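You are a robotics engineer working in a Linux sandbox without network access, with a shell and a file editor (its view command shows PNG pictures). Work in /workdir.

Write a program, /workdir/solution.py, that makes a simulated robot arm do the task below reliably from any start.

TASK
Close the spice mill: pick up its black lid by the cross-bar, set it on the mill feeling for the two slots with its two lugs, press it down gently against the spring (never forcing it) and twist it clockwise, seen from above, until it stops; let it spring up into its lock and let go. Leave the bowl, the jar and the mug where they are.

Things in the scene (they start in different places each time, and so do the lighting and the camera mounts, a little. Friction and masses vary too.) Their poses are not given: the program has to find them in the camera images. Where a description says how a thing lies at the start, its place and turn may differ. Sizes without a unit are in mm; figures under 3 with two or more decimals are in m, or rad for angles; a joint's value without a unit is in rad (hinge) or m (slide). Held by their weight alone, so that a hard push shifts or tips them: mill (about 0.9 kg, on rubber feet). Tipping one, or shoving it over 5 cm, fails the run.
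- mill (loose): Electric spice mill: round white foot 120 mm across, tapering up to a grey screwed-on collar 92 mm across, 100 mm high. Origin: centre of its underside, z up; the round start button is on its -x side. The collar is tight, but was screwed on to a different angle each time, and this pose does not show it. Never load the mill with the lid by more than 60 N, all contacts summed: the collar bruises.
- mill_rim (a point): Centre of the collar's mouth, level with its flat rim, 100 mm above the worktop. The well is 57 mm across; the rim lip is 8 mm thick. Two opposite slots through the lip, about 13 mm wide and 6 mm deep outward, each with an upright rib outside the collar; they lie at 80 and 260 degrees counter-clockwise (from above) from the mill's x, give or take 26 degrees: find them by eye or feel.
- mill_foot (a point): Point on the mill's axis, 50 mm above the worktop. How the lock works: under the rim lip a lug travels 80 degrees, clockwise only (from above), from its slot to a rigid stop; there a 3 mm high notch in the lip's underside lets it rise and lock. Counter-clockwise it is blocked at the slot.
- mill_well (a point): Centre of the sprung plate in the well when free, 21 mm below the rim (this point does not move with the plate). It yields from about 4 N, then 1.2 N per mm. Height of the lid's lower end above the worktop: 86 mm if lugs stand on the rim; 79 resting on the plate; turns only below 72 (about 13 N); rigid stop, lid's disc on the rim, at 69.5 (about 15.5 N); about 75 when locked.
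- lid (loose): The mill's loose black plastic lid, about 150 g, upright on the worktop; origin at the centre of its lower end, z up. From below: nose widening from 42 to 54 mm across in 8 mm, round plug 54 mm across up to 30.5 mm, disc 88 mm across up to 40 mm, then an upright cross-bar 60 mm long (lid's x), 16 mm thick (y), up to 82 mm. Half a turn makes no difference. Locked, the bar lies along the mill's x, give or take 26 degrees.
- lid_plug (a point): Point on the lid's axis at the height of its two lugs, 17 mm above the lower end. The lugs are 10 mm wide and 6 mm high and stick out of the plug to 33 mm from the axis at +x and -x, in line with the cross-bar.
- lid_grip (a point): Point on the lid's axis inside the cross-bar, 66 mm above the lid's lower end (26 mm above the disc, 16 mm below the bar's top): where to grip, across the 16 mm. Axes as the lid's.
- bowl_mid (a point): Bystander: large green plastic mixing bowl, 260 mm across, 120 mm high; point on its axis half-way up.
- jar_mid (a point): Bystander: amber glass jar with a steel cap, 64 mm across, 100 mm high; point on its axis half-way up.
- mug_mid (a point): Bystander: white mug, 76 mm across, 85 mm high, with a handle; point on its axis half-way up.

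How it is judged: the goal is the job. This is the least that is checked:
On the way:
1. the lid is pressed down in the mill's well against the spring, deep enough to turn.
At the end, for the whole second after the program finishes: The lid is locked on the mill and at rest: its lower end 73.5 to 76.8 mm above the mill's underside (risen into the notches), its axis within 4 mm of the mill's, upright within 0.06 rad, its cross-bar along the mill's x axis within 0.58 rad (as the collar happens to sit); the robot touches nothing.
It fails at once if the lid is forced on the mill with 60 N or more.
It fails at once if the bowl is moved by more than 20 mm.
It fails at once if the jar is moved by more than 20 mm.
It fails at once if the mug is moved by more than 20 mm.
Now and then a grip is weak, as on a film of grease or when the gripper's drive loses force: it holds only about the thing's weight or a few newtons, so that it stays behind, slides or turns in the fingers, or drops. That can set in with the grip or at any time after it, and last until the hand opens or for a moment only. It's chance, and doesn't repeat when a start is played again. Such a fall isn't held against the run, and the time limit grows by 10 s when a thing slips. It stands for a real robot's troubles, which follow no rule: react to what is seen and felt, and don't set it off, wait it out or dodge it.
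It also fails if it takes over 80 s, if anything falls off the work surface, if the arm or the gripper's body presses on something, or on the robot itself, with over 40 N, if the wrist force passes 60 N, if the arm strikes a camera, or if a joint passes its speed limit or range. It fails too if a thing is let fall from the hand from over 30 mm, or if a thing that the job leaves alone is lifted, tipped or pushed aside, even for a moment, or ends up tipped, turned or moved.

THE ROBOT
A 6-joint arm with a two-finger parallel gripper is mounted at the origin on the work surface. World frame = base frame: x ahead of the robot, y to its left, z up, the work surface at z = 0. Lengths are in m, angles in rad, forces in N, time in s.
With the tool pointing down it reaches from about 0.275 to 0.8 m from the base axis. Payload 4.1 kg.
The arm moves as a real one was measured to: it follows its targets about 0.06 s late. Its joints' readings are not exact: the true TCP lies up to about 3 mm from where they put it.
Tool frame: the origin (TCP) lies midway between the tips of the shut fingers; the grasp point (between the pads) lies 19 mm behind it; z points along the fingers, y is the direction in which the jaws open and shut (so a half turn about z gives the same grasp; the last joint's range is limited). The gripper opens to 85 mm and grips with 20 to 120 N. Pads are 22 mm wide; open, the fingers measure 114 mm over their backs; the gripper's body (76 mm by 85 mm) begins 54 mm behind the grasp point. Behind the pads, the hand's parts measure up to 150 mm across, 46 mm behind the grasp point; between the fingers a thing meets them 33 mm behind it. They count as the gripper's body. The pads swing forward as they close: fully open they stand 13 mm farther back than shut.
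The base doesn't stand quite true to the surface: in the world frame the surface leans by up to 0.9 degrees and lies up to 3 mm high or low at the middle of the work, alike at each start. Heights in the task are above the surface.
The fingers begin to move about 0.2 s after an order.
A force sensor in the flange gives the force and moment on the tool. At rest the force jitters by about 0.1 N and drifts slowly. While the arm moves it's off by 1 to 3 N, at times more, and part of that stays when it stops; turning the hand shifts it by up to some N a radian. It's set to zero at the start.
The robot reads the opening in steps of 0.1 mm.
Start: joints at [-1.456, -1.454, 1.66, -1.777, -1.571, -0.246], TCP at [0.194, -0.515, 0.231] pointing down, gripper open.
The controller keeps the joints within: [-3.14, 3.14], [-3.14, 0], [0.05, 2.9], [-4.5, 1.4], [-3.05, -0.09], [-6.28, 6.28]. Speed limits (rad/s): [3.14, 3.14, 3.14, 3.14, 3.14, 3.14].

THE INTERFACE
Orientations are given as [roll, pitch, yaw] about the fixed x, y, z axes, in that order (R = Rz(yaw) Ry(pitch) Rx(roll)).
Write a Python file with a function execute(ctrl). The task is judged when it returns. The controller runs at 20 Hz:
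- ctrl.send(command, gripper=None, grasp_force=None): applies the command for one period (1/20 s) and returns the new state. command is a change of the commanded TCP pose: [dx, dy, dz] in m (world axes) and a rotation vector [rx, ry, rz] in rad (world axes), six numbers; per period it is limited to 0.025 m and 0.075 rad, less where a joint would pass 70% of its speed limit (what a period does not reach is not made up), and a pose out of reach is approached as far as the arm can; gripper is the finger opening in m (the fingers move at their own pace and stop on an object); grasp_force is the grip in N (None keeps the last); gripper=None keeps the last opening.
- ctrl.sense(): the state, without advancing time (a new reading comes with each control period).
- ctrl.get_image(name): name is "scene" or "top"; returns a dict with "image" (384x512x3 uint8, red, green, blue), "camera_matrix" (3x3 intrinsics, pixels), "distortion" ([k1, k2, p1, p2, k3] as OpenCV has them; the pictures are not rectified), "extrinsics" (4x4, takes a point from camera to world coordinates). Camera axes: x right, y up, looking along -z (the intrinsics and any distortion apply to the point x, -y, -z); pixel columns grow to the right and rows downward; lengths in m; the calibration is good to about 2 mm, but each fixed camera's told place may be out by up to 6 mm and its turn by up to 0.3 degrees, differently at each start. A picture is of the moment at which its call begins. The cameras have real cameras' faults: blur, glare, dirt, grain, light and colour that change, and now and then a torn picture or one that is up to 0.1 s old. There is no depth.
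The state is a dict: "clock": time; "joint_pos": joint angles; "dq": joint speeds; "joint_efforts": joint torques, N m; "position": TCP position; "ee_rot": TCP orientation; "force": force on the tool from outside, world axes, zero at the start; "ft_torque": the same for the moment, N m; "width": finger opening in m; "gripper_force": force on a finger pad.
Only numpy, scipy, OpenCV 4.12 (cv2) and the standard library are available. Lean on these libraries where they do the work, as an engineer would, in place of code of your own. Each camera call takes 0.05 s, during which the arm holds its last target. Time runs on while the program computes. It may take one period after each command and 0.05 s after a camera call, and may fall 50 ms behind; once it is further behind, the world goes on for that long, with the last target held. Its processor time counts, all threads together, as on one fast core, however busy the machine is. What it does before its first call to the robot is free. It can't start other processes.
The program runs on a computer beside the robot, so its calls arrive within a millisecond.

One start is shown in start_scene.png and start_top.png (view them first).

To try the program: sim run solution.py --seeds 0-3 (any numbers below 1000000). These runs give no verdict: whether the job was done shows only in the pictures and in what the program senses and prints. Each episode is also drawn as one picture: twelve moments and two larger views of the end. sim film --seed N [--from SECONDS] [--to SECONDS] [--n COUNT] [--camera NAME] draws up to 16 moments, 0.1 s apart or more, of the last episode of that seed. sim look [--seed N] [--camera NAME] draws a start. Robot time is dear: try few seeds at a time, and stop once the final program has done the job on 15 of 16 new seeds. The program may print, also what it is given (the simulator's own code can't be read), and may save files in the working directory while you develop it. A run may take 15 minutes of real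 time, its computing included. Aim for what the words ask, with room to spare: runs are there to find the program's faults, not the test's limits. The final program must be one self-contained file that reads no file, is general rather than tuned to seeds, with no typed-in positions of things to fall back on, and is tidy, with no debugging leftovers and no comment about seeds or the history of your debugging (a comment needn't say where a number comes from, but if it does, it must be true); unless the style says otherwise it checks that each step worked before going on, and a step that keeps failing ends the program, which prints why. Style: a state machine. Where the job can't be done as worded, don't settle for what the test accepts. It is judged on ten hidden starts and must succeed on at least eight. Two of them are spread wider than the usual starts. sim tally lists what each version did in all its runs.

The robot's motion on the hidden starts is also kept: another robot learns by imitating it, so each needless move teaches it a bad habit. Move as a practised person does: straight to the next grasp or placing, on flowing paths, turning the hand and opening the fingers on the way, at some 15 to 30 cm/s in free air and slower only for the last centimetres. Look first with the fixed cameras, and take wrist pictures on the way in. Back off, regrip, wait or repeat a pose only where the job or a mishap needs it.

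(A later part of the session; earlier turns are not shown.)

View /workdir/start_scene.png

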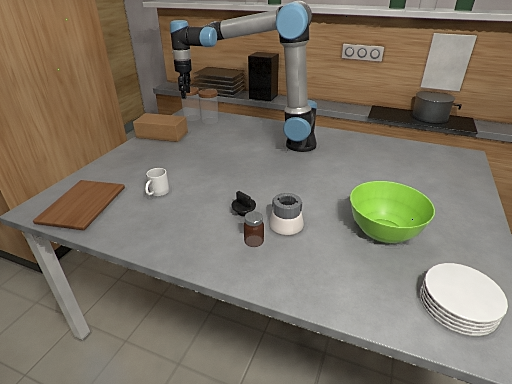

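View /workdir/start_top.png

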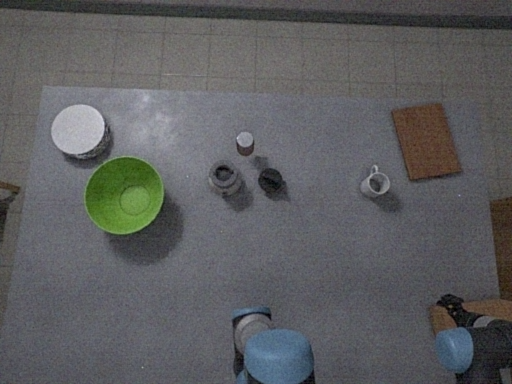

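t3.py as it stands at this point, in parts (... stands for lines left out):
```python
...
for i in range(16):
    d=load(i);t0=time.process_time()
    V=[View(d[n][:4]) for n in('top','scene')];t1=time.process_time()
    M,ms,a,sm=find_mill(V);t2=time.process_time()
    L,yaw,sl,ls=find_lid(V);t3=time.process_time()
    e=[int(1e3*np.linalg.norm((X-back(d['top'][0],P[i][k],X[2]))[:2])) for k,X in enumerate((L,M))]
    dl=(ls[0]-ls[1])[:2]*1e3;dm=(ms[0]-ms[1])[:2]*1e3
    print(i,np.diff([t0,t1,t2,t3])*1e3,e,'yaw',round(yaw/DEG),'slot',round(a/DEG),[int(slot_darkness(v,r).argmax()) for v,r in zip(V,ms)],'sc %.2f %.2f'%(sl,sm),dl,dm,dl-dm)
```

```bash
cd /workdir; python3 - <<'E'
s=open('part_vision.py').read()
s=s.replace('''    def project(self, points):''','''    def shift(self, offset):
        """Correct the camera's told place."""
        self.eye = self.eye + offset
        self.P[:, 3] -= self.P[:, :3] @ offset

    def project(self, points):''')
a=s.index('def align(');b=s.index('def polish')
s=s[:a]+'''def align(views, templates, reach):
    """Slide each camera's template to its best pixel within reach; returns the pixels and the mean score."""
    anchors = [t.anchor + grid(reach, 1.0) for t in templates]
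    scores = [t.score(v.coarse, a, stride=2) for v, t, a in zip(views, templates, anchors)]
    return [a[s.argmax()] for a, s in zip(anchors, scores)], np.mean([s.max() for s in scores])


'''+s[b:]
a=s.index('def locate(');b=s.index('def slot_darkness')
s=s[:a]+'''def find_mill(views):
    """The mill's mouth, each camera's miss of it, the slots' direction and the score."""
    fits = [align(views, [mill_template(v, p) for v in views], 3) for p in scan(views, mill_template, RIM_Z)]
    pixels, score = max(fits, key=lambda fit: fit[1])
    templates = [mill_template(v, triangulate(views, pixels, RIM_Z)) for v in views]
    pixels = [polish(v, t, p) for v, t, p in zip(views, templates, align(views, templates, 3)[0])]
    rim = triangulate(views, pixels, RIM_Z)
    seen = [v.on_level(p, RIM_Z) for v, p in zip(views, pixels)]
    darkness = sum(slot_darkness(v, r) for v, r in zip(views, seen))
    return rim, [rim - r for r in seen], darkness.argmax() * DEG, score


'''+s[b:]
a=s.index('def find_lid')
s=s[:a]+'''def fit_lid(views, centre, R, half, step):
    """The best level shift of the lid in all views at once: its score and the shifted centre."""
    places = centre + np.pad(grid(half, step), ((0, 0), (0, 1)))
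    scores = sum(lid_template(v, centre, R).score(v.coarse, v.project(places), stride=2) for v in views)
    return scores.max() / len(views), places[scores.argmax()]


def find_lid(views):
    """The middle of the upright lid's disc, the bar's direction and the score."""
    fits = [fit_lid(views, p, None, 12 * MM, 3 * MM) for p in scan(views, lid_template, DISC_TOP)]
    centre = max(fits, key=lambda fit: fit[0])[1]
    fits = {a: fit_lid(views, centre, yaw_matrix(a), 9 * MM, 3 * MM) for a in np.arange(0, 180, 15) * DEG}
    yaw = max(fits, key=lambda a: fits[a][0])
    score, centre = fits[yaw]

    def sharpness(a):
        templates = [lid_template(v, centre, yaw_matrix(a)) for v in views]
        return sum(t.score(v.fine, t.anchor + grid(1.0, 0.5)).max() for v, t in zip(views, templates))

    yaw = max(yaw + np.arange(-9, 10, 3) * DEG, key=sharpness)
    pixels = [polish(v, lid_template(v, centre, yaw_matrix(yaw)), v.project(centre)) for v in views]
    return triangulate(views, pixels, DISC_TOP), yaw, score, [v.on_level(p,DISC_TOP) for v,p in zip(views,pixels)]

'''
open('part_vision.py','w').write(s)
s=open('t3.py').read()
s=s.replace("t2=time.process_time()","t2=time.process_time();[v.shift(m) for v,m in zip(V,ms)]").replace("[int(slot_darkness(v,r).argmax()) for v,r in zip(V,ms)],","").replace(",dl-dm","")
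open('t3.py','w').write(s)
E
OPENBLAS_NUM_THREADS=1 python3 t3.py
sed -i 's/, \[v.on_level(p,DISC_TOP) for v,p in zip(views,pixels)\]//' part_vision.py
cat > part_control.py <<'E'

# ---------------------------------------------------------------- moving and feeling

GRIP_Z = 0.047          # TCP above the lid's lower end when the bar is held
OPENING, GRIP_FORCE = 0.046, 50.0
SENSOR_TO_TCP = 0.28
ON_RIM, ON_PLATE, BOTTOM, LOCKED = 0.086, 0.079, 0.0695, 0.075   # heights of the lid's lower end
HOVER = 0.112
TWIST = 80 * DEG


class Arm:
    def __init__(self, ctrl):
        self.ctrl = ctrl
        self.opening = None
        self.zero_force, self.zero_moment = np.zeros(3), np.zeros(3)
        self.history = []
        self._read(ctrl.sense())
        self.target = self.position.copy()
        self.target_R = self.R
        self.yaw = np.arctan2(self.R[1, 0], self.R[0, 0])

    def _read(self, state):
        self.clock, self.width = state["clock"], state["width"]
        self.position = WORKTOP_R.T @ (state["position"] - WORKTOP_ORIGIN)
        self.R = WORKTOP_R.T @ Rotation.from_euler("xyz", state["ee_rot"]).as_matrix()
        self.history.append(np.r_[WORKTOP_R.T @ state["force"], WORKTOP_R.T @ state["ft_torque"]])
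        self.force = self.history[-1][:3] - self.zero_force
        self.moment = self.history[-1][3:] - self.zero_moment

    def tare(self, n=3):
        self._read(self.ctrl.sense())
        mean = np.mean(self.history[-n:], 0)
        self.zero_force, self.zero_moment = mean[:3], mean[3:]
        self._read(self.ctrl.sense())

    def step(self, target=None, R=None):
        target = self.target if target is None else target
        R = self.target_R if R is None else R
        turn = Rotation.from_matrix(R @ self.target_R.T).as_rotvec()
        command = np.r_[WORKTOP_R @ (target - self.target), WORKTOP_R @ turn]
        self.target, self.target_R = target.copy(), R
        self._read(self.ctrl.send(command, self.opening, GRIP_FORCE))

    def nudge(self, move, turn=0.0):
        self.yaw += turn
        self.step(self.target + move, hand_down(self.yaw))

    def glide(self, legs, yaw=None, turn_span=None):
        start, R0 = self.target.copy(), self.target_R
        self.yaw = self.yaw if yaw is None else yaw
        turn = Rotation.from_matrix(hand_down(self.yaw) @ R0.T).as_rotvec()
        end = max(t1 for _, _, t1 in legs)
        for t in np.arange(1, np.ceil(end / DT) + 1) * DT:
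            target = start + sum(move * ease(t, t0, t1) for move, t0, t1 in legs)
            self.step(target, Rotation.from_rotvec(turn * ease(t, *(turn_span or (0, end)))).as_matrix() @ R0)


def hand_down(yaw):
    return yaw_matrix(yaw) @ np.diag([1.0, -1.0, -1.0])


RAMP = 0.45


def ease(t, t0, t1):
    T = t1 - t0
    ramp, t = min(RAMP, T / 2), np.clip(t - t0, 0, T)

    def rise(s):
        return s / 2 - ramp / (2 * np.pi) * np.sin(np.pi * s / ramp) if s < ramp else s - ramp / 2

    return rise(t) / (T - ramp) if t < T / 2 else 1 - rise(T - t) / (T - ramp)


def duration(distance, turn=0.0):
    cruise = max(distance / 0.29, abs(turn) / 1.3)
    return cruise + RAMP if cruise > RAMP else max(2 * np.sqrt(cruise * RAMP), 0.2)


def flat(v):
    return v * (1, 1, 0)


def execute(ctrl):
    arm = Arm(ctrl)
    def mark(t): ctrl.mark(t)
    frames = [[ctrl.get_image(n) for n in ("top", "scene")] for _ in range(4)]
    views = [View(f) for f in zip(*frames)]
    rim, misses, slot, sm = find_mill(views)
    for v, m in zip(views, misses): v.shift(m)
    centre, yaw, sl = find_lid(views)
    print(rim, slot / DEG, centre, yaw / DEG, sm, sl, ctrl.sense()['clock'])
    mark('reach')
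    yaw = nearest_half_turn(yaw, arm.yaw)
    move = flat(centre) + GRIP_Z * UP - arm.target
    T = duration(np.linalg.norm(move[:2]), yaw - arm.yaw)
    arm.opening = OPENING
    arm.glide([(flat(move), 0, T), (UP * (0.15 - arm.target[2]), 0, T), (UP * (GRIP_Z - 0.15), T - 0.35, T + 0.6)], yaw, (0, T))
    mark('close')
    arm.opening = 0.0
    for i in range(14): arm.step()
    mark('carry')
    yaw = nearest_half_turn(slot + 6 * DEG, arm.yaw)
    move = flat(rim - arm.target)
    T = duration(np.linalg.norm(move), yaw - arm.yaw)
    arm.glide([(UP * 0.125, 0, 0.9), (move, 0.5, 0.5 + T), (UP * (HOVER - 0.125), T, T + 0.5)], yaw, (0.4, 0.5 + T))
    mark('aim')
    arm.step()
    view = View([ctrl.get_image('scene') for _ in range(3)]); view.shift(misses[1])
    c = arm.target + UP * (DISC_TOP - GRIP_Z)
    t = lid_template(view, c)
    (p,), sc = align([view], [t], 5)
    seen = view.on_level(polish(view, t, p), c[2])
    print('in hand', (seen - c) / MM, sc)
    arm.step(); arm.tare()
    mark('enter')
    arm.glide([(flat(c - seen), 0, 0.35), (UP * (0.100 - HOVER), 0.1, 0.5)])
    def z(): return arm.target[2] - GRIP_Z
    def comply():
        f = np.array([-arm.moment[1], arm.moment[0], 0]) / (SENSOR_TO_TCP + 0.035)
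        n = np.linalg.norm(f)
        return f / (n + 1e-9) * min(max(n - 0.7, 0) * 0.06, 0.5) * MM
    while z() > ON_RIM + 1.5 * MM:
        arm.nudge(comply() - UP * np.clip((4 - arm.force[2]) * 0.25, -0.2, 0.8) * MM)
    mark('land')
    while z() > ON_RIM - 2 * MM and arm.force[2] < 2:
        arm.nudge(comply() - UP * 0.15 * MM)
    mark('seek'); y0 = arm.yaw
    while z() > ON_RIM - 2.5 * MM and y0 - arm.yaw < 25 * DEG:
        turn = -np.clip((0.10 - arm.moment[2]) / 0.06, -1, 1) * 0.5 * DEG
        arm.nudge(comply() - UP * np.clip((4 - arm.force[2]) * 0.03, -0.2, 0.15) * MM, turn)
    mark('press')
    while z() > BOTTOM - 3 * MM and arm.force[2] < 20:
        turn = np.clip(arm.moment[2] - np.clip(arm.moment[2], -.04, .04), -.1, .1) * 3 * DEG
        arm.nudge(comply() - UP * (0.8 if z() > 0.0725 else 0.15) * MM, turn)
    mark('back')
    for i in range(3): arm.nudge(comply() + UP * 0.35 * MM)
    mark('twist'); y0 = arm.yaw
    while y0 - arm.yaw < 95 * DEG and arm.moment[2] < 0.35:
        arm.nudge(comply(), -(2 if 3 * DEG < y0 - arm.yaw < 68 * DEG else 0.6) * DEG)
    mark('rise')
    for i in range(3): arm.nudge(comply(), 0.3 * DEG)
    while z() < 0.078 and arm.force[2] > 1:
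        arm.nudge(comply() + UP * 0.3 * MM)
    mark('open')
    arm.opening = OPENING
    for i in range(9): arm.step()
    arm.glide([(UP * 0.07, 0, 0.7)])
    [ctrl.get_image('scene') for _ in range(3)]
E
cat > wrap.py <<'E'

import pickle as _pk, time as _tm, traceback as _tb
_execute = execute
class _Log:
    def __init__(s, c): s.c=c; s.rows=[]; s.ims=[]; s.tag='start'; s.cmd=c.sense()['position'].copy()
    def mark(s,t): s.tag=t
    def sense(s): return s.c.sense()
    def send(s,cmd,gripper=None,grasp_force=None):
        st=s.c.send(cmd,gripper,grasp_force); s.cmd=s.cmd+cmd[:3]; s.rows.append((s.tag,s.cmd,st)); return st
    def get_image(s,n):
        im=s.c.get_image(n); s.ims.append((s.tag,n,im,s.c.sense())); return im
def execute(ctrl):
    np.set_printoptions(precision=4,suppress=True)
    L=_Log(ctrl); globals()['_L']=L
    try: _execute(L)
    except Exception: _tb.print_exc(); print(_tb.format_exc())
    _pk.dump((L.rows,L.ims),open('logs/new_%d.pkl'%_tm.time_ns(),'wb'))
E
cat > go.sh <<'E'
#!/bin/bash
# go.sh first last
cd /workdir; mkdir -p logs; rm -f logs/new_*
cat part_vision.py part_control.py wrap.py > dev.py
sim run dev.py --seeds $1-$2
i=$1; for f in $(ls logs/new_*); do mv $f logs/r$i.pkl; i=$((i+1)); done
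E
cat > show.py <<'E'
import pickle,sys,numpy as np
from part_vision import *
rows,_=pickle.load(open(f'logs/r{sys.argv[1]}.pkl','rb'))
t0=float(sys.argv[2]) if len(sys.argv)>2 else 0;t1=float(sys.argv[3]) if len(sys.argv)>3 else 99;k=int(sys.argv[4]) if len(sys.argv)>4 else 1
for tag,c,s in rows[::k]:
    if not t0<=s['clock']<=t1: continue
    p=WORKTOP_R.T@(s['position']-WORKTOP_ORIGIN)*1e3;F=s['force'];M=s['ft_torque']
    print('%.2f %s %.1f %.1f z%.2f y%.1f F %.1f %.1f %.1f m %.1f %.1f Mz %.2f w%.1f g%.0f'%(s['clock'],tag[:6],p[0],p[1],p[2]-47,s['ee_rot'][2]/DEG,*F,-M[1]/.315,M[0]/.315,M[2],s['width']*1e3,s['gripper_force']))
E
chmod +x go.sh; ./go.sh 0 0; python3 show.py 0 3.5
```

```text
0 [ 77.1 221.  374.9] [4, 14] yaw 33 slot 118 sc 0.71 0.76 [-0.1  4.8] [12.5 -3.9]
1 [ 57.7 161.8 322.1] [2, 4] yaw 117 slot 42 sc 0.77 0.61 [-1.5 -1.9] [-20.3  -2.9]
2 [ 50.7 158.7 305.3] [7, 6] yaw 81 slot 65 sc 0.72 0.76 [ 2.1 -4.8] [-4.7 -5.6]
3 [ 41.2 188.1 320.3] [5, 12] yaw 150 slot 32 sc 0.77 0.70 [-1.6 -4.8] [-2.2  3.6]
4 [ 39.8 180.  315.5] [4, 14] yaw 135 slot 97 sc 0.79 0.72 [2.2 1.7] [3.4 4.8]
5 [ 37.  177.8 294.2] [9, 7] yaw 66 slot 40 sc 0.55 0.75 [ 2.8 -4.3] [-0.3 -6.5]
6 [ 35.3 168.4 312.7] [3, 11] yaw 114 slot 72 sc 0.78 0.77 [5.2 2.5] [-2.3  5. ]
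7 [ 38.1 185.6 273.6] [0, 9] yaw 18 slot 82 sc 0.72 0.70 [-0.  -1.2] [6.1 3.3]
8 [ 42.  189.2 273.2] [5, 6] yaw 33 slot 78 sc 0.71 0.74 [-0.9  1.4] [3.8 0.4]
9 [ 52.3 201.3 340.7] [6, 3] yaw 42 slot 76 sc 0.75 0.76 [2.8 0.8] [-3.4  2.1]
10 [ 41.6 177.5 275. ] [3, 5] yaw 3 slot 48 sc 0.76 0.73 [ 3.9 -0.8] [5.3 6.6]
11 [ 36.2 166.2 325.3] [5, 3] yaw 78 slot 64 sc 0.71 0.70 [-4.5 -2.5] [-1.9 -6.4]
12 [ 39.7 166.1 318. ] [4, 3] yaw 90 slot 77 sc 0.72 0.74 [1.3 4. ] [10.6  1.5]
13 [ 37.3 152.4 346.6] [0, 7] yaw 150 slot 81 sc 0.59 0.76 [1.7 2.7] [-3.4  0.2]
14 [ 47.7 187.9 326.3] [3, 1] yaw 111 slot 108 sc 0.73 0.69 [1.9 0.6] [ 9.7 -1.7]
15 [ 37.3 177.1 353. ] [4, 6] yaw 72 slot 41 sc 0.64 0.72 [ 1.4 -4.2] [6.3 0.6]
seed 0: ran (19.26 s, 0.21 s of it while the program computed)
  peaks (forces smoothed over 0.04 s; joint_speed as a share of its limit): {'wrist_N': 1.52, 'joint_speed': 0.47}
  printed:
    [0.5802 0.176  0.1   ] 42.0 [0.6816 0.0049 0.04  ] 117.0 0.6058198 0.75902176 0.6083
    in hand [27.9062  8.6641 -0.    ] 0.24476476
seed 0 drawn, picture: /workdir/pics/film_18_0.png
1 run
3.51 reach 681.5 4.8 z85.74 y-63.0 F 0.1 1.1 0.1 m 0.1 0.2 Mz 0.01 w46.0 g0
3.56 reach 681.8 5.0 z77.56 y-63.0 F -0.2 -1.2 0.2 m -0.1 -0.0 Mz -0.00 w46.0 g0
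3.61 reach 681.8 4.9 z68.20 y-63.0 F -1.2 0.5 -1.5 m -0.1 -0.1 Mz 0.00 w46.0 g0
3.66 reach 681.7 4.9 z58.11 y-63.0 F -1.6 -0.3 -0.5 m -0.1 -0.1 Mz 0.01 w46.0 g0
3.71 reach 681.7 4.9 z47.79 y-63.0 F -1.0 -0.8 0.2 m -0.1 -0.0 Mz 0.00 w46.0 g0
3.76 reach 681.6 4.9 z37.58 y-63.0 F -0.3 -0.1 0.8 m -0.1 -0.0 Mz 0.00 w46.0 g0
3.81 reach 681.5 4.9 z27.91 y-63.0 F -0.4 -0.2 -1.1 m -0.1 -0.0 Mz -0.00 w46.0 g0
3.86 reach 681.4 4.9 z19.25 y-63.0 F -0.8 0.2 -0.8 m -0.1 -0.1 Mz 0.00 w46.0 g0
3.91 reach 681.4 4.9 z12.09 y-63.0 F -0.3 0.5 -1.5 m -0.1 -0.0 Mz 0.01 w46.0 g0
3.96 reach 681.3 4.9 z6.72 y-63.0 F -1.3 0.7 -0.9 m -0.1 -0.0 Mz 0.00 w46.0 g0
4.01 reach 681.3 4.9 z2.99 y-63.0 F -1.0 1.0 -0.9 m -0.1 0.0 Mz 0.01 w46.0 g0
4.06 reach 681.4 4.9 z0.90 y-63.0 F -1.0 0.6 -0.1 m -0.1 0.0 Mz 0.01 w46.0 g0
4.11 reach 681.4 4.9 z-0.02 y-63.0 F -0.8 0.4 -0.2 m -0.1 -0.0 Mz 0.01 w46.0 g0
4.16 reach 681.5 4.9 z-0.20 y-63.0 F -0.8 -0.0 0.0 m -0.1 -0.0 Mz 0.01 w46.0 g0
4.21 close 681.5 4.9 z-0.13 y-63.0 F -0.8 0.4 0.1 m -0.1 -0.0 Mz 0.01 w46.0 g0
4.26 close 681.6 4.9 z-0.05 y-63.0 F -0.5 0.2 0.1 m -0.0 -0.0 Mz 0.00 w46.0 g0
4.31 close 681.6 4.9 z-0.02 y-63.0 F -0.6 0.3 -0.3 m -0.1 -0.0 Mz 0.00 w46.0 g0
4.36 close 681.6 4.8 z-0.01 y-63.0 F -0.7 0.4 -0.2 m -0.1 -0.0 Mz 0.01 w46.0 g0
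4.41 close 681.6 4.9 z-0.00 y-63.0 F -0.6 0.4 -0.2 m -0.1 -0.0 Mz 0.01 w40.1 g0
4.46 close 681.6 4.9 z0.01 y-63.0 F -0.8 0.3 -0.1 m -0.0 -0.0 Mz -0.00 w32.7 g0
4.51 close 681.6 4.8 z0.00 y-63.0 F -0.7 0.2 -0.3 m -0.1 -0.0 Mz 0.01 w25.3 g0
4.56 close 681.6 4.9 z-0.00 y-63.0 F -0.6 0.4 -0.2 m -0.1 -0.0 Mz 0.01 w17.7 g0
4.61 close 681.6 4.9 z0.04 y-63.0 F -1.2 0.4 0.7 m -0.1 0.1 Mz 0.01 w15.4 g50
4.66 close 681.6 4.9 z0.04 y-63.0 F -0.9 0.3 0.3 m 0.0 0.1 Mz 0.01 w15.4 g50
4.71 close 681.6 4.9 z0.04 y-63.0 F -0.9 0.3 0.2 m 0.1 0.1 Mz 0.00 w15.4 g50
4.76 close 681.6 4.9 z0.04 y-63.0 F -0.6 0.7 -1.3 m 0.2 0.3 Mz 0.00 w15.4 g49
4.81 close 681.6 4.9 z0.03 y-63.0 F -1.1 0.2 -0.1 m -0.0 0.1 Mz 0.00 w15.4 g50
4.86 close 681.5 4.9 z-0.04 y-63.0 F -1.0 0.2 -0.8 m 0.0 -0.0 Mz 0.00 w15.9 g12
4.91 carry 681.5 4.9 z-0.04 y-63.0 F -0.7 0.2 -0.7 m -0.0 0.0 Mz 0.00 w16.0 g4
4.96 carry 681.5 4.9 z0.16 y-63.0 F -1.0 0.4 -0.9 m 0.1 0.1 Mz 0.00 w16.0 g3
5.01 carry 681.5 4.9 z1.06 y-63.0 F -0.6 0.1 -1.4 m 0.2 0.1 Mz 0.00 w16.0 g3
5.06 carry 681.4 4.9 z3.34 y-63.0 F -0.4 -0.2 -2.1 m 0.3 0.1 Mz -0.00 w16.0 g3
5.11 carry 681.3 4.9 z7.58 y-63.0 F -1.9 0.2 -2.7 m 0.2 0.2 Mz 0.01 w16.0 g3
5.16 carry 681.3 4.9 z14.14 y-63.0 F -2.5 -0.5 -3.4 m 0.0 0.1 Mz 0.00 w16.0 g2
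5.21 carry 681.3 4.9 z23.07 y-63.0 F -0.8 -0.9 -2.3 m -0.1 0.0 Mz 0.01 w16.0 g2
5.26 carry 681.3 4.9 z34.13 y-63.0 F -0.8 -1.0 -0.9 m -0.3 -0.1 Mz 0.01 w15.9 g3
5.31 carry 681.4 4.9 z46.86 y-63.0 F -0.2 -1.0 -2.3 m -0.1 -0.0 Mz 0.00 w9.0 g0
5.36 carry 681.5 4.8 z60.54 y-63.1 F -1.0 0.5 0.2 m -0.1 -0.0 Mz -0.00 w1.2 g0
5.41 carry 681.6 4.9 z74.35 y-63.3 F -1.9 1.4 -1.1 m -0.1 -0.1 Mz 0.01 w0.0 g0
5.46 carry 681.6 5.0 z87.45 y-63.9 F -1.7 -0.2 0.8 m -0.1 -0.1 Mz 0.00 w0.0 g0
5.51 carry 681.3 5.6 z99.12 y-65.0 F -1.1 -1.5 1.3 m 0.0 -0.3 Mz 0.00 w0.0 g0
5.56 carry 680.4 7.1 z108.76 y-66.6 F -0.1 -0.5 2.2 m 0.1 -0.4 Mz 0.01 w0.0 g0
5.61 carry 678.7 10.0 z116.05 y-68.8 F 0.3 -0.3 1.4 m 0.1 -0.4 Mz 0.00 w0.0 g0
5.66 carry 676.1 14.3 z120.96 y-71.5 F 1.3 -0.7 1.4 m 0.2 -0.5 Mz -0.00 w0.0 g0
5.71 carry 672.5 20.3 z123.70 y-74.5 F 1.9 -2.5 2.0 m 0.3 -0.4 Mz -0.00 w0.0 g0
5.76 carry 668.2 27.7 z124.91 y-77.8 F 1.2 -1.9 0.5 m 0.2 -0.3 Mz 0.00 w0.0 g0
5.81 carry 663.1 36.1 z125.13 y-81.1 F 2.3 -1.0 0.6 m 0.2 -0.2 Mz -0.00 w0.0 g0
5.86 carry 657.7 45.2 z125.08 y-84.5 F 2.0 -1.8 0.0 m 0.2 -0.2 Mz -0.01 w0.0 g0
5.91 carry 652.2 54.5 z125.03 y-87.8 F 2.9 -1.6 0.5 m 0.2 -0.1 Mz -0.00 w0.0 g0
5.96 carry 646.7 63.8 z125.02 y-91.2 F 3.4 -1.1 0.9 m 0.3 -0.2 Mz -0.01 w0.0 g0
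6.01 carry 641.2 73.0 z125.02 y-94.5 F 3.1 -0.3 0.8 m 0.3 -0.2 Mz 0.00 w0.0 g0
6.06 carry 635.8 82.3 z125.02 y-97.9 F 4.1 -1.2 -0.2 m 0.4 -0.2 Mz -0.00 w0.0 g0
6.11 carry 630.3 91.5 z125.02 y-101.3 F 3.7 -1.5 0.4 m 0.4 -0.3 Mz 0.00 w0.0 g0
6.16 carry 624.8 100.8 z125.02 y-104.6 F 2.5 -2.0 0.3 m 0.3 -0.3 Mz -0.00 w0.0 g0
6.21 carry 619.4 110.0 z125.02 y-108.0 F 2.8 -3.4 0.4 m 0.4 -0.4 Mz 0.00 w0.0 g0
6.26 carry 613.9 119.2 z125.02 y-111.3 F 2.7 -4.0 0.2 m 0.5 -0.4 Mz 0.00 w0.0 g0
6.31 carry 608.4 128.5 z125.00 y-114.7 F 3.0 -4.3 -0.1 m 0.5 -0.4 Mz 0.01 w0.0 g0
6.36 carry 603.0 137.7 z124.73 y-118.0 F 4.5 -4.0 0.3 m 0.5 -0.4 Mz 0.00 w0.0 g0
6.41 carry 597.7 146.6 z123.96 y-121.3 F 4.3 -3.6 0.1 m 0.5 -0.3 Mz 0.01 w0.0 g0
6.46 carry 592.9 154.8 z122.44 y-124.2 F 4.5 -3.8 -0.3 m 0.4 -0.3 Mz 0.01 w0.0 g0
6.51 carry 588.7 161.9 z120.27 y-126.8 F 2.6 -4.2 -0.4 m 0.4 -0.2 Mz 0.01 w0.0 g0
6.56 carry 585.3 167.6 z117.78 y-128.8 F 2.9 -5.3 -0.5 m 0.3 -0.2 Mz 0.01 w0.0 g0
6.61 carry 582.8 171.7 z115.41 y-130.3 F 4.4 -4.1 -0.6 m 0.4 -0.2 Mz 0.01 w0.0 g0
6.66 carry 581.2 174.2 z113.57 y-131.2 F 6.2 -3.8 -0.4 m 0.5 -0.2 Mz 0.02 w0.0 g0
6.71 carry 580.5 175.6 z112.53 y-131.7 F 5.8 -4.1 -0.2 m 0.5 -0.4 Mz 0.02 w0.0 g0
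6.76 carry 580.2 176.0 z112.05 y-131.9 F 4.9 -4.6 -0.2 m 0.5 -0.5 Mz 0.01 w0.0 g0
6.81 aim 580.1 176.1 z111.96 y-132.0 F 5.1 -5.0 -0.4 m 0.5 -0.5 Mz 0.01 w0.0 g0
7.01 aim 580.2 176.0 z112.01 y-132.0 F 5.0 -4.9 -0.1 m 0.5 -0.6 Mz 0.01 w0.0 g0
7.06 enter 580.1 175.9 z112.00 y-132.0 F 5.2 -4.6 -0.1 m 0.6 -0.5 Mz 0.01 w0.0 g0
7.11 enter 579.4 175.6 z111.93 y-132.0 F 5.9 -3.9 0.0 m 1.0 -0.4 Mz 0.01 w0.0 g0
7.16 enter 576.5 174.7 z111.89 y-132.0 F 7.6 -3.5 1.3 m 1.3 -0.4 Mz 0.02 w0.0 g0
7.21 enter 570.8 173.0 z111.62 y-132.0 F 6.2 -4.2 0.2 m 1.0 -0.4 Mz 0.01 w0.0 g0
7.26 enter 563.7 170.8 z110.77 y-132.0 F 4.9 -4.1 0.1 m 0.4 -0.6 Mz 0.02 w0.0 g0
7.31 enter 557.4 168.9 z109.02 y-132.0 F 4.4 -5.1 0.4 m -0.0 -0.8 Mz 0.02 w0.0 g0
7.36 enter 553.7 167.8 z106.52 y-132.0 F 4.3 -5.1 0.5 m -0.0 -0.7 Mz 0.02 w0.0 g0
7.41 enter 552.4 167.4 z103.82 y-132.0 F 4.7 -4.6 -0.1 m 0.4 -0.7 Mz 0.02 w0.0 g0
7.46 enter 552.2 167.3 z101.63 y-132.0 F 5.4 -4.6 -0.7 m 0.6 -0.6 Mz 0.02 w0.0 g0
7.51 enter 552.2 167.3 z100.41 y-132.0 F 5.6 -4.2 -0.5 m 0.6 -0.5 Mz 0.03 w0.0 g0
7.56 enter 552.2 167.3 z99.89 y-132.0 F 5.9 -4.3 0.3 m 0.6 -0.5 Mz 0.02 w0.0 g0
7.61 enter 552.3 167.3 z99.29 y-132.0 F 5.8 -4.4 -0.1 m 0.6 -0.5 Mz 0.02 w0.0 g0
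7.66 enter 552.3 167.3 z98.51 y-132.0 F 5.7 -4.5 -0.1 m 0.7 -0.6 Mz 0.03 w0.0 g0
7.71 enter 552.3 167.3 z97.71 y-132.0 F 5.5 -4.2 -0.2 m 0.6 -0.5 Mz 0.02 w0.0 g0
7.76 enter 552.3 167.3 z96.90 y-132.0 F 5.7 -4.3 0.0 m 0.6 -0.6 Mz 0.02 w0.0 g0
7.81 enter 552.3 167.3 z96.11 y-132.0 F 5.9 -4.5 -0.3 m 0.6 -0.6 Mz 0.02 w0.0 g0
7.86 enter 552.3 167.3 z95.30 y-132.0 F 5.9 -4.8 0.6 m 0.6 -0.6 Mz 0.02 w0.0 g0
7.91 enter 552.3 167.3 z94.50 y-132.0 F 5.7 -4.3 0.4 m 0.6 -0.6 Mz 0.02 w0.0 g0
7.96 enter 552.3 167.3 z93.70 y-132.0 F 5.2 -4.9 -0.0 m 0.6 -0.6 Mz 0.02 w0.0 g0
8.01 enter 552.3 167.3 z92.90 y-132.0 F 5.2 -5.0 0.2 m 0.6 -0.6 Mz 0.02 w0.0 g0
8.06 enter 552.3 167.3 z92.09 y-132.0 F 5.8 -4.5 -0.1 m 0.6 -0.6 Mz 0.02 w0.0 g0
8.11 enter 552.3 167.3 z91.30 y-132.0 F 5.7 -4.6 0.3 m 0.6 -0.6 Mz 0.03 w0.0 g0
8.16 enter 552.3 167.3 z90.50 y-132.0 F 5.3 -4.8 0.0 m 0.6 -0.6 Mz 0.02 w0.0 g0
8.21 enter 552.3 167.3 z89.70 y-132.0 F 4.8 -4.7 0.6 m 0.6 -0.6 Mz 0.02 w0.0 g0
8.26 enter 552.3 167.3 z88.90 y-132.0 F 5.6 -5.1 0.3 m 0.6 -0.6 Mz 0.01 w0.0 g0
8.31 enter 552.3 167.3 z88.11 y-132.0 F 4.9 -5.0 0.5 m 0.6 -0.6 Mz 0.01 w0.0 g0
8.36 land 552.3 167.3 z87.38 y-132.0 F 5.1 -5.7 0.1 m 0.6 -0.6 Mz 0.01 w0.0 g0
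8.41 land 552.3 167.3 z87.04 y-132.0 F 5.0 -5.1 0.3 m 0.6 -0.6 Mz 0.01 w0.0 g0
8.46 land 552.3 167.3 z86.89 y-132.0 F 5.2 -4.9 0.4 m 0.6 -0.6 Mz 0.02 w0.0 g0
8.51 land 552.3 167.3 z86.76 y-132.0 F 5.3 -4.6 0.2 m 0.6 -0.6 Mz 0.02 w0.0 g0
8.56 land 552.3 167.3 z86.62 y-132.0 F 5.3 -4.8 0.4 m 0.6 -0.6 Mz 0.02 w0.0 g0
8.61 land 552.3 167.3 z86.47 y-132.0 F 5.2 -5.1 0.1 m 0.6 -0.6 Mz 0.02 w0.0 g0
8.66 land 552.3 167.3 z86.33 y-132.0 F 5.1 -5.2 -0.1 m 0.6 -0.6 Mz 0.01 w0.0 g0
8.71 land 552.3 167.3 z86.18 y-132.0 F 5.2 -5.1 0.3 m 0.5 -0.6 Mz 0.01 w0.0 g0
8.76 land 552.3 167.3 z86.02 y-132.0 F 5.6 -4.7 0.2 m 0.6 -0.6 Mz 0.02 w0.0 g0
8.81 land 552.3 167.3 z85.87 y-132.0 F 5.4 -4.9 0.1 m 0.6 -0.6 Mz 0.01 w0.0 g0
8.86 land 552.3 167.3 z85.72 y-132.0 F 5.3 -4.8 -0.1 m 0.6 -0.6 Mz 0.01 w0.0 g0
8.91 land 552.3 167.3 z85.58 y-132.0 F 5.3 -5.0 0.2 m 0.6 -0.6 Mz 0.02 w0.0 g0
8.96 land 552.3 167.3 z85.43 y-132.0 F 5.3 -5.1 0.2 m 0.5 -0.6 Mz 0.01 w0.0 g0
9.01 land 552.3 167.3 z85.28 y-132.0 F 5.1 -5.0 0.3 m 0.5 -0.6 Mz 0.01 w0.0 g0
9.06 land 552.3 167.3 z85.13 y-132.0 F 4.8 -5.1 0.1 m 0.5 -0.6 Mz 0.01 w0.0 g0
9.11 land 552.3 167.3 z84.97 y-132.0 F 4.8 -5.3 0.1 m 0.6 -0.6 Mz 0.01 w0.0 g0
9.16 land 552.3 167.3 z84.83 y-132.0 F 5.2 -4.9 0.2 m 0.5 -0.6 Mz 0.01 w0.0 g0
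9.21 land 552.3 167.3 z84.67 y-132.0 F 4.9 -5.3 0.1 m 0.6 -0.6 Mz 0.01 w0.0 g0
9.26 land 552.3 167.3 z84.52 y-132.0 F 4.9 -5.1 0.5 m 0.6 -0.6 Mz 0.02 w0.0 g0
9.31 land 552.3 167.3 z84.38 y-132.0 F 5.1 -5.3 0.4 m 0.6 -0.6 Mz 0.01 w0.0 g0
9.36 land 552.3 167.3 z84.22 y-132.0 F 5.4 -4.7 0.2 m 0.6 -0.6 Mz 0.02 w0.0 g0
9.41 land 552.3 167.3 z84.08 y-132.0 F 5.1 -4.9 0.4 m 0.6 -0.6 Mz 0.01 w0.0 g0
9.46 seek 552.3 167.3 z83.93 y-132.1 F 5.2 -5.2 0.3 m 0.6 -0.6 Mz 0.01 w0.0 g0
9.51 seek 552.3 167.3 z83.82 y-132.5 F 5.5 -5.0 -0.4 m 0.6 -0.6 Mz 0.02 w0.0 g0
9.56 seek 552.3 167.3 z83.71 y-132.9 F 5.5 -5.1 -0.0 m 0.6 -0.6 Mz 0.01 w0.0 g0
9.61 seek 552.3 167.3 z83.60 y-133.4 F 5.7 -5.5 0.6 m 0.6 -0.6 Mz 0.01 w0.0 g0
9.66 press 552.3 167.3 z83.39 y-133.9 F 5.5 -5.9 0.6 m 0.6 -0.7 Mz 0.01 w0.0 g0
9.71 press 552.4 167.3 z82.80 y-134.0 F 5.2 -5.6 -0.2 m 0.6 -0.7 Mz 0.01 w0.0 g0
9.76 press 552.3 167.3 z82.00 y-134.0 F 5.6 -5.6 0.1 m 0.6 -0.6 Mz 0.02 w0.0 g0
9.81 press 552.3 167.3 z81.17 y-134.0 F 5.5 -5.6 0.3 m 0.6 -0.7 Mz 0.02 w0.0 g0
9.86 press 552.3 167.3 z80.36 y-134.0 F 5.1 -5.2 0.3 m 0.6 -0.6 Mz 0.02 w0.0 g0
9.91 press 552.3 167.3 z79.55 y-134.0 F 5.2 -5.2 0.5 m 0.6 -0.7 Mz 0.02 w0.0 g0
9.96 press 552.3 167.3 z78.76 y-134.0 F 5.1 -5.7 0.3 m 0.6 -0.7 Mz 0.01 w0.0 g0
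10.01 press 552.3 167.3 z77.96 y-134.0 F 4.8 -5.3 -0.3 m 0.5 -0.7 Mz 0.02 w0.0 g0
10.06 press 552.3 167.3 z77.16 y-134.0 F 5.6 -4.4 0.3 m 0.6 -0.6 Mz 0.02 w0.0 g0
10.11 press 552.3 167.3 z76.36 y-134.0 F 5.3 -4.8 0.5 m 0.6 -0.6 Mz 0.02 w0.0 g0
10.16 press 552.3 167.3 z75.56 y-134.0 F 5.6 -4.4 0.1 m 0.6 -0.6 Mz 0.02 w0.0 g0
10.21 press 552.3 167.3 z74.76 y-134.0 F 5.1 -4.9 -0.2 m 0.6 -0.6 Mz 0.03 w0.0 g0
10.26 press 552.3 167.3 z73.95 y-134.0 F 5.0 -5.2 -0.2 m 0.6 -0.7 Mz 0.02 w0.0 g0
10.31 press 552.3 167.3 z73.16 y-134.0 F 5.6 -5.6 0.1 m 0.6 -0.6 Mz 0.01 w0.0 g0
10.36 press 552.3 167.3 z72.43 y-134.0 F 5.4 -5.7 0.1 m 0.6 -0.7 Mz 0.01 w0.0 g0
10.41 press 552.3 167.3 z72.09 y-134.0 F 5.1 -4.9 0.2 m 0.6 -0.6 Mz 0.02 w0.0 g0
10.46 press 552.3 167.3 z71.94 y-134.0 F 5.5 -4.9 0.1 m 0.6 -0.6 Mz 0.02 w0.0 g0
10.51 press 552.3 167.3 z71.82 y-134.0 F 5.4 -4.8 0.2 m 0.6 -0.6 Mz 0.02 w0.0 g0
10.56 press 552.3 167.3 z71.67 y-134.0 F 5.2 -4.8 0.3 m 0.6 -0.6 Mz 0.02 w0.0 g0
10.61 press 552.3 167.3 z71.52 y-134.0 F 5.4 -5.1 0.1 m 0.6 -0.6 Mz 0.02 w0.0 g0
10.66 press 552.3 167.3 z71.37 y-134.0 F 5.9 -5.3 0.3 m 0.6 -0.6 Mz 0.02 w0.0 g0
10.71 press 552.3 167.3 z71.23 y-134.0 F 5.5 -5.1 0.3 m 0.6 -0.6 Mz 0.02 w0.0 g0
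10.76 press 552.3 167.3 z71.08 y-134.0 F 5.2 -5.2 0.5 m 0.6 -0.6 Mz 0.02 w0.0 g0
10.81 press 552.3 167.3 z70.93 y-134.0 F 5.3 -5.1 0.5 m 0.6 -0.6 Mz 0.02 w0.0 g0
10.86 press 552.3 167.3 z70.78 y-134.0 F 5.3 -5.0 0.6 m 0.6 -0.6 Mz 0.02 w0.0 g0
10.91 press 552.3 167.3 z70.63 y-134.0 F 5.7 -4.9 0.4 m 0.6 -0.6 Mz 0.01 w0.0 g0
10.96 press 552.3 167.3 z70.48 y-134.0 F 5.5 -4.9 0.0 m 0.6 -0.6 Mz 0.02 w0.0 g0
11.01 press 552.3 167.3 z70.33 y-134.0 F 5.5 -4.9 0.0 m 0.6 -0.6 Mz 0.02 w0.0 g0
11.06 press 552.3 167.3 z70.18 y-134.0 F 5.6 -5.1 0.1 m 0.6 -0.6 Mz 0.02 w0.0 g0
11.11 press 552.3 167.3 z70.03 y-134.0 F 5.1 -5.1 -0.2 m 0.6 -0.6 Mz 0.01 w0.0 g0
11.16 press 552.3 167.3 z69.88 y-134.0 F 4.9 -5.0 -0.2 m 0.6 -0.6 Mz 0.01 w0.0 g0
11.21 press 552.3 167.3 z69.74 y-134.0 F 5.1 -4.9 -0.3 m 0.6 -0.6 Mz 0.02 w0.0 g0
11.26 press 552.3 167.3 z69.58 y-134.0 F 4.9 -5.4 -0.1 m 0.5 -0.6 Mz 0.02 w0.0 g0
11.31 press 552.3 167.3 z69.43 y-134.0 F 4.9 -5.2 -0.3 m 0.5 -0.6 Mz 0.02 w0.0 g0
11.36 press 552.3 167.3 z69.28 y-134.0 F 4.7 -5.1 -0.3 m 0.5 -0.6 Mz 0.02 w0.0 g0
11.41 press 552.3 167.3 z69.13 y-134.0 F 5.1 -5.3 -0.4 m 0.5 -0.6 Mz 0.02 w0.0 g0
11.46 press 552.3 167.3 z68.97 y-134.0 F 5.4 -5.2 -0.3 m 0.6 -0.6 Mz 0.02 w0.0 g0
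11.51 press 552.3 167.3 z68.83 y-134.0 F 5.1 -5.0 -0.6 m 0.6 -0.6 Mz 0.02 w0.0 g0
11.56 press 552.3 167.3 z68.68 y-134.0 F 5.0 -5.1 -0.1 m 0.5 -0.6 Mz 0.02 w0.0 g0
11.61 press 552.3 167.3 z68.53 y-134.0 F 5.0 -5.0 -0.1 m 0.6 -0.6 Mz 0.02 w0.0 g0
11.66 press 552.3 167.3 z68.38 y-134.0 F 5.2 -5.1 0.2 m 0.5 -0.6 Mz 0.02 w0.0 g0
11.71 press 552.3 167.3 z68.23 y-134.0 F 5.3 -5.0 0.1 m 0.6 -0.6 Mz 0.02 w0.0 g0
11.76 press 552.3 167.3 z68.08 y-134.0 F 5.3 -5.1 0.1 m 0.6 -0.6 Mz 0.01 w0.0 g0
11.81 press 552.3 167.3 z67.92 y-134.0 F 5.4 -5.1 -0.1 m 0.6 -0.6 Mz 0.02 w0.0 g0
11.86 press 552.3 167.3 z67.78 y-134.0 F 5.5 -5.0 0.0 m 0.6 -0.6 Mz 0.02 w0.0 g0
11.91 press 552.3 167.3 z67.63 y-134.0 F 5.8 -5.1 0.0 m 0.6 -0.6 Mz 0.02 w0.0 g0
11.96 press 552.3 167.3 z67.48 y-134.0 F 6.1 -5.0 -0.3 m 0.6 -0.6 Mz 0.02 w0.0 g0
12.01 press 552.3 167.3 z67.32 y-134.0 F 5.8 -5.4 -0.5 m 0.6 -0.6 Mz 0.02 w0.0 g0
12.06 press 552.3 167.3 z67.19 y-134.0 F 5.8 -5.0 -0.4 m 0.6 -0.6 Mz 0.02 w0.0 g0
12.11 press 552.3 167.3 z67.03 y-134.0 F 5.8 -5.2 -0.1 m 0.6 -0.6 Mz 0.02 w0.0 g0
12.16 press 552.3 167.3 z66.89 y-134.0 F 5.7 -4.9 -0.3 m 0.6 -0.6 Mz 0.02 w0.0 g0
12.21 press 552.3 167.3 z66.73 y-134.0 F 5.5 -5.2 -0.1 m 0.6 -0.6 Mz 0.02 w0.0 g0
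12.26 press 552.3 167.3 z66.58 y-134.0 F 5.6 -4.7 -0.2 m 0.6 -0.6 Mz 0.02 w0.0 g0
12.31 back 552.3 167.3 z66.49 y-134.0 F 5.3 -4.8 -0.3 m 0.6 -0.6 Mz 0.02 w0.0 g0
12.36 back 552.3 167.3 z66.68 y-134.0 F 5.5 -4.7 -0.3 m 0.6 -0.6 Mz 0.02 w0.0 g0
12.41 back 552.3 167.3 z67.04 y-134.0 F 4.9 -4.8 -0.3 m 0.6 -0.6 Mz 0.02 w0.0 g0
12.46 twist 552.3 167.3 z67.36 y-134.1 F 5.0 -4.7 0.1 m 0.6 -0.6 Mz 0.02 w0.0 g0
12.51 twist 552.4 167.3 z67.49 y-134.6 F 5.8 -4.4 -0.2 m 0.7 -0.6 Mz 0.03 w0.0 g0
12.56 twist 552.3 167.3 z67.49 y-135.1 F 5.5 -4.6 -0.1 m 0.6 -0.6 Mz 0.02 w0.0 g0
12.61 twist 552.3 167.3 z67.48 y-135.7 F 5.6 -4.7 0.0 m 0.7 -0.6 Mz 0.03 w0.0 g0
12.66 twist 552.3 167.3 z67.46 y-136.3 F 5.9 -5.4 0.2 m 0.6 -0.6 Mz 0.02 w0.0 g0
12.71 twist 552.3 167.3 z67.47 y-136.9 F 5.6 -5.6 0.1 m 0.6 -0.6 Mz 0.02 w0.0 g0
12.76 twist 552.3 167.3 z67.46 y-137.8 F 5.4 -5.2 0.4 m 0.6 -0.6 Mz 0.02 w0.0 g0
12.81 twist 552.3 167.3 z67.46 y-139.4 F 5.6 -5.2 -0.1 m 0.6 -0.7 Mz 0.03 w0.0 g0
12.86 twist 552.3 167.3 z67.46 y-141.4 F 5.2 -6.3 -0.2 m 0.6 -0.8 Mz 0.02 w0.0 g0
12.91 twist 552.3 167.3 z67.46 y-143.4 F 5.5 -6.5 -0.3 m 0.6 -0.8 Mz 0.03 w0.0 g0
12.96 twist 552.3 167.3 z67.46 y-145.4 F 6.0 -6.9 0.6 m 0.6 -0.8 Mz 0.04 w0.0 g0
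13.01 twist 552.3 167.3 z67.47 y-147.4 F 6.2 -7.4 0.2 m 0.7 -0.8 Mz 0.04 w0.0 g0
13.06 twist 552.3 167.3 z67.47 y-149.4 F 6.0 -6.8 0.4 m 0.7 -0.8 Mz 0.04 w0.0 g0
13.11 twist 552.3 167.3 z67.47 y-151.4 F 5.6 -6.7 -0.3 m 0.6 -0.8 Mz 0.04 w0.0 g0
13.16 twist 552.3 167.3 z67.46 y-153.4 F 6.0 -7.3 0.3 m 0.6 -0.8 Mz 0.04 w0.0 g0
13.21 twist 552.3 167.3 z67.46 y-155.4 F 5.9 -8.3 -0.1 m 0.6 -0.9 Mz 0.04 w0.0 g0
13.26 twist 552.3 167.3 z67.46 y-157.4 F 5.2 -7.9 -0.4 m 0.6 -1.0 Mz 0.04 w0.0 g0
13.31 twist 552.3 167.3 z67.46 y-159.4 F 5.4 -8.4 -0.4 m 0.6 -1.0 Mz 0.04 w0.0 g0
13.36 twist 552.3 167.3 z67.46 y-161.4 F 5.9 -8.6 -0.1 m 0.6 -1.0 Mz 0.05 w0.0 g0
13.41 twist 552.3 167.3 z67.46 y-163.4 F 5.3 -8.2 -0.2 m 0.5 -0.9 Mz 0.05 w0.0 g0
13.46 twist 552.3 167.3 z67.47 y-165.4 F 5.0 -8.5 0.6 m 0.5 -1.0 Mz 0.05 w0.0 g0
13.51 twist 552.3 167.3 z67.46 y-167.4 F 5.1 -8.5 -0.1 m 0.6 -1.0 Mz 0.05 w0.0 g0
13.56 twist 552.3 167.3 z67.46 y-169.4 F 4.9 -9.6 -0.4 m 0.6 -1.1 Mz 0.06 w0.0 g0
13.61 twist 552.3 167.3 z67.46 y-171.4 F 5.0 -9.6 -0.4 m 0.6 -1.1 Mz 0.06 w0.0 g0
13.66 twist 552.3 167.3 z67.46 y-173.4 F 4.8 -10.1 -0.2 m 0.5 -1.1 Mz 0.06 w0.0 g0
13.71 twist 552.3 167.3 z67.46 y-175.4 F 4.7 -10.3 -0.4 m 0.6 -1.2 Mz 0.07 w0.0 g0
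13.76 twist 552.3 167.3 z67.46 y-177.4 F 4.9 -10.4 -0.3 m 0.5 -1.1 Mz 0.07 w0.0 g0
13.81 twist 552.3 167.3 z67.46 y-179.4 F 3.9 -11.0 0.4 m 0.5 -1.2 Mz 0.07 w0.0 g0
13.86 twist 552.3 167.3 z67.46 y178.6 F 3.9 -10.6 0.3 m 0.5 -1.2 Mz 0.07 w0.0 g0
13.91 twist 552.3 167.3 z67.46 y176.6 F 3.9 -11.5 0.1 m 0.5 -1.3 Mz 0.07 w0.0 g0
13.96 twist 552.3 167.3 z67.47 y174.6 F 2.6 -11.2 1.0 m 0.4 -1.3 Mz 0.07 w0.0 g0
14.01 twist 552.3 167.3 z67.46 y172.6 F 4.1 -11.4 0.2 m 0.5 -1.3 Mz 0.08 w0.0 g0
14.06 twist 552.3 167.3 z67.46 y170.6 F 3.6 -10.5 0.2 m 0.4 -1.3 Mz 0.08 w0.0 g0
14.11 twist 552.3 167.3 z67.46 y168.6 F 3.7 -11.6 0.6 m 0.4 -1.3 Mz 0.08 w0.0 g0
14.16 twist 552.3 167.3 z67.46 y166.6 F 3.5 -11.3 0.1 m 0.4 -1.4 Mz 0.09 w0.0 g0
14.21 twist 552.3 167.3 z67.45 y164.6 F 3.7 -11.9 -0.0 m 0.4 -1.3 Mz 0.08 w0.0 g0
14.26 twist 552.3 167.3 z67.46 y162.6 F 3.1 -12.4 -0.7 m 0.3 -1.4 Mz 0.09 w0.0 g0
14.31 twist 552.3 167.3 z67.47 y160.6 F 2.8 -12.0 0.2 m 0.3 -1.4 Mz 0.09 w0.0 g0
14.36 twist 552.3 167.3 z67.46 y158.6 F 2.8 -12.8 -0.2 m 0.3 -1.4 Mz 0.10 w0.0 g0
14.41 twist 552.3 167.3 z67.46 y156.9 F 3.4 -13.3 -0.0 m 0.3 -1.5 Mz 0.09 w0.0 g0
14.46 twist 552.3 167.3 z67.46 y156.0 F 2.6 -13.2 -0.4 m 0.3 -1.5 Mz 0.11 w0.0 g0
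14.51 twist 552.3 167.2 z67.46 y155.3 F 2.5 -12.8 0.6 m 0.3 -1.5 Mz 0.10 w0.0 g0
14.56 twist 552.3 167.2 z67.46 y154.7 F 2.2 -13.3 -0.3 m 0.2 -1.5 Mz 0.10 w0.0 g0
14.61 twist 552.3 167.2 z67.46 y154.1 F 2.5 -13.4 -0.1 m 0.3 -1.5 Mz 0.10 w0.0 g0
14.66 twist 552.3 167.2 z67.46 y153.5 F 2.1 -13.0 -0.6 m 0.3 -1.5 Mz 0.10 w0.0 g0
14.71 twist 552.3 167.2 z67.46 y152.9 F 2.0 -12.9 -0.4 m 0.2 -1.4 Mz 0.10 w0.0 g0
14.76 twist 552.3 167.2 z67.46 y152.3 F 2.2 -13.1 -0.4 m 0.2 -1.5 Mz 0.10 w0.0 g0
14.81 twist 552.3 167.2 z67.47 y151.7 F 2.4 -12.8 0.5 m 0.2 -1.5 Mz 0.11 w0.0 g0
14.86 twist 552.3 167.1 z67.47 y151.1 F 1.7 -13.5 -0.3 m 0.2 -1.5 Mz 0.10 w0.0 g0
14.91 twist 552.3 167.1 z67.47 y150.5 F 1.7 -13.7 -0.5 m 0.2 -1.5 Mz 0.10 w0.0 g0
14.96 twist 552.2 167.1 z67.46 y149.9 F 1.7 -13.0 0.1 m 0.2 -1.5 Mz 0.10 w0.0 g0
15.01 twist 552.2 167.1 z67.46 y149.3 F 1.4 -13.3 -0.3 m 0.2 -1.5 Mz 0.11 w0.0 g0
15.06 twist 552.2 167.1 z67.47 y148.7 F 1.4 -13.2 0.2 m 0.2 -1.5 Mz 0.11 w0.0 g0
15.11 twist 552.2 167.1 z67.46 y148.1 F 1.3 -13.1 0.3 m 0.1 -1.5 Mz 0.11 w0.0 g0
15.16 twist 552.2 167.0 z67.47 y147.5 F 0.9 -13.4 -0.3 m 0.1 -1.6 Mz 0.11 w0.0 g0
15.21 twist 552.2 167.0 z67.46 y146.9 F 1.3 -13.8 0.3 m 0.1 -1.5 Mz 0.11 w0.0 g0
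15.26 twist 552.2 167.0 z67.47 y146.3 F 1.3 -13.6 -0.3 m 0.2 -1.5 Mz 0.12 w0.0 g0
15.31 twist 552.2 167.0 z67.46 y145.7 F 1.3 -13.8 -0.4 m 0.2 -1.6 Mz 0.11 w0.0 g0
15.36 twist 552.2 167.0 z67.46 y145.1 F 1.5 -13.9 -0.6 m 0.1 -1.5 Mz 0.11 w0.0 g0
15.41 twist 552.2 167.0 z67.46 y144.5 F 1.1 -13.9 -0.0 m 0.1 -1.5 Mz 0.11 w0.0 g0
15.46 twist 552.2 166.9 z67.46 y143.9 F 1.2 -13.1 0.1 m 0.1 -1.5 Mz 0.11 w0.0 g0
15.51 twist 552.2 166.9 z67.46 y143.3 F 0.9 -13.8 -0.2 m 0.1 -1.6 Mz 0.11 w0.0 g0
15.56 twist 552.2 166.9 z67.46 y142.7 F 1.1 -14.4 -0.3 m 0.1 -1.6 Mz 0.12 w0.0 g0
15.61 twist 552.2 166.9 z67.46 y142.1 F 1.6 -13.7 -0.1 m 0.2 -1.5 Mz 0.12 w0.0 g0
15.66 twist 552.1 166.8 z67.47 y141.5 F 2.2 -13.7 -0.9 m 0.2 -1.5 Mz 0.12 w0.0 g0
15.71 twist 552.1 166.8 z67.46 y140.9 F 1.9 -13.2 0.5 m 0.2 -1.5 Mz 0.12 w0.0 g0
15.76 twist 552.1 166.8 z67.46 y140.3 F 1.7 -13.3 -0.3 m 0.1 -1.5 Mz 0.11 w0.0 g0
15.81 twist 552.1 166.8 z67.47 y139.7 F 0.6 -13.7 -0.3 m 0.1 -1.5 Mz 0.11 w0.0 g0
15.86 twist 552.1 166.8 z67.46 y139.1 F 0.4 -13.5 -0.3 m 0.0 -1.5 Mz 0.11 w0.0 g0
15.91 twist 552.1 166.7 z67.47 y138.5 F 0.5 -12.9 -0.5 m 0.0 -1.5 Mz 0.11 w0.0 g0
15.96 twist 552.1 166.7 z67.46 y137.9 F 0.6 -13.2 -0.3 m 0.1 -1.5 Mz 0.11 w0.0 g0
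16.01 twist 552.1 166.7 z67.46 y137.3 F 0.1 -13.4 0.4 m 0.0 -1.5 Mz 0.11 w0.0 g0
16.06 twist 552.1 166.7 z67.46 y136.7 F 0.8 -13.9 -0.2 m 0.0 -1.6 Mz 0.12 w0.0 g0
16.11 twist 552.1 166.7 z67.46 y136.1 F 0.2 -13.8 0.0 m 0.0 -1.5 Mz 0.11 w0.0 g0
16.16 twist 552.1 166.6 z67.47 y135.5 F 0.1 -13.7 -0.4 m 0.0 -1.6 Mz 0.12 w0.0 g0
16.21 twist 552.0 166.6 z67.47 y134.9 F 0.2 -14.3 -0.4 m 0.0 -1.6 Mz 0.12 w0.0 g0
16.26 twist 552.0 166.6 z67.46 y134.3 F 0.0 -14.0 0.1 m -0.0 -1.6 Mz 0.11 w0.0 g0
16.31 twist 552.0 166.6 z67.46 y133.7 F -0.3 -14.4 0.0 m -0.0 -1.6 Mz 0.12 w0.0 g0
16.36 twist 552.0 166.6 z67.46 y133.1 F -0.3 -14.3 -0.1 m -0.1 -1.6 Mz 0.12 w0.0 g0
16.41 twist 552.0 166.5 z67.46 y132.5 F -0.4 -14.1 -0.2 m 0.0 -1.5 Mz 0.12 w0.0 g0
16.46 twist 552.0 166.5 z67.46 y131.9 F -0.1 -14.2 0.0 m 0.0 -1.6 Mz 0.12 w0.0 g0
16.51 twist 552.0 166.5 z67.46 y131.3 F 0.3 -13.4 -0.3 m 0.0 -1.5 Mz 0.12 w0.0 g0
16.56 rise 551.9 166.5 z67.46 y130.8 F -0.1 -13.9 -0.4 m 0.0 -1.6 Mz 0.12 w0.0 g0
16.61 rise 551.9 166.4 z67.46 y130.9 F 0.1 -13.6 -0.5 m 0.0 -1.5 Mz 0.12 w0.0 g0
16.66 rise 551.9 166.4 z67.46 y131.2 F -0.4 -13.6 -0.3 m -0.0 -1.5 Mz 0.12 w0.0 g0
16.71 open 551.9 166.4 z67.46 y131.4 F -0.3 -13.4 -0.3 m -0.0 -1.5 Mz 0.12 w0.0 g0
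16.76 open 551.9 166.4 z67.46 y131.5 F -0.5 -13.4 -0.5 m -0.0 -1.5 Mz 0.11 w0.0 g0
16.81 open 551.9 166.4 z67.46 y131.5 F -0.6 -13.4 -0.6 m -0.0 -1.5 Mz 0.12 w0.0 g0
16.86 open 551.9 166.4 z67.46 y131.5 F -0.3 -13.7 -0.5 m -0.0 -1.5 Mz 0.11 w0.0 g0
16.91 open 551.9 166.4 z67.46 y131.5 F -0.2 -13.7 -0.4 m -0.0 -1.5 Mz 0.12 w5.9 g0
16.96 open 551.9 166.4 z67.47 y131.5 F -0.4 -13.6 -0.5 m -0.0 -1.5 Mz 0.12 w13.3 g0
17.01 open 551.9 166.4 z67.46 y131.5 F -0.3 -13.7 -0.5 m -0.0 -1.5 Mz 0.12 w20.8 g0
17.06 open 551.9 166.4 z67.47 y131.5 F -0.3 -13.5 -0.4 m -0.0 -1.5 Mz 0.12 w28.3 g0
17.11 open 551.9 166.4 z67.46 y131.5 F -0.4 -13.6 -0.3 m -0.0 -1.5 Mz 0.12 w35.8 g0
17.16 open 551.9 166.4 z67.49 y131.5 F -0.5 -13.6 -0.4 m -0.0 -1.5 Mz 0.12 w43.2 g0
17.21 open 551.8 166.4 z67.70 y131.5 F -0.2 -13.7 -1.2 m -0.0 -1.5 Mz 0.11 w45.9 g0
17.26 open 551.8 166.4 z68.75 y131.5 F -0.4 -14.2 -1.4 m -0.0 -1.6 Mz 0.12 w46.0 g0
17.31 open 551.7 166.4 z71.35 y131.5 F -1.4 -14.0 -1.7 m -0.1 -1.6 Mz 0.12 w46.0 g0
17.36 open 551.7 166.4 z75.97 y131.5 F -0.9 -14.6 -2.1 m -0.0 -1.6 Mz 0.12 w46.0 g0
17.41 open 551.7 166.4 z82.77 y131.5 F -0.4 -14.3 -2.3 m -0.0 -1.6 Mz 0.13 w46.0 g0
17.46 open 551.7 166.4 z91.35 y131.5 F -0.4 -13.9 -2.0 m -0.0 -1.6 Mz 0.13 w46.0 g0
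17.51 open 551.8 166.4 z101.02 y131.5 F -0.2 -13.7 -2.0 m 0.0 -1.6 Mz 0.13 w46.0 g0
17.56 open 552.0 166.4 z110.85 y131.5 F -1.0 -12.8 -2.3 m -0.0 -1.6 Mz 0.13 w46.0 g0
17.61 open 552.1 166.4 z119.91 y131.5 F 0.0 -12.7 -0.1 m -0.0 -1.5 Mz 0.12 w46.0 g0
17.66 open 552.1 166.4 z127.36 y131.5 F -1.2 -12.9 1.1 m -0.1 -1.6 Mz 0.12 w46.0 g0
17.71 open 552.2 166.4 z132.73 y131.5 F -1.3 -13.7 0.8 m -0.0 -1.5 Mz 0.12 w46.0 g0
17.76 open 552.2 166.4 z135.94 y131.5 F -0.9 -13.7 0.4 m -0.0 -1.5 Mz 0.11 w46.0 g0
17.81 open 552.1 166.4 z137.35 y131.5 F -0.3 -13.7 0.2 m -0.0 -1.5 Mz 0.11 w46.0 g0
```

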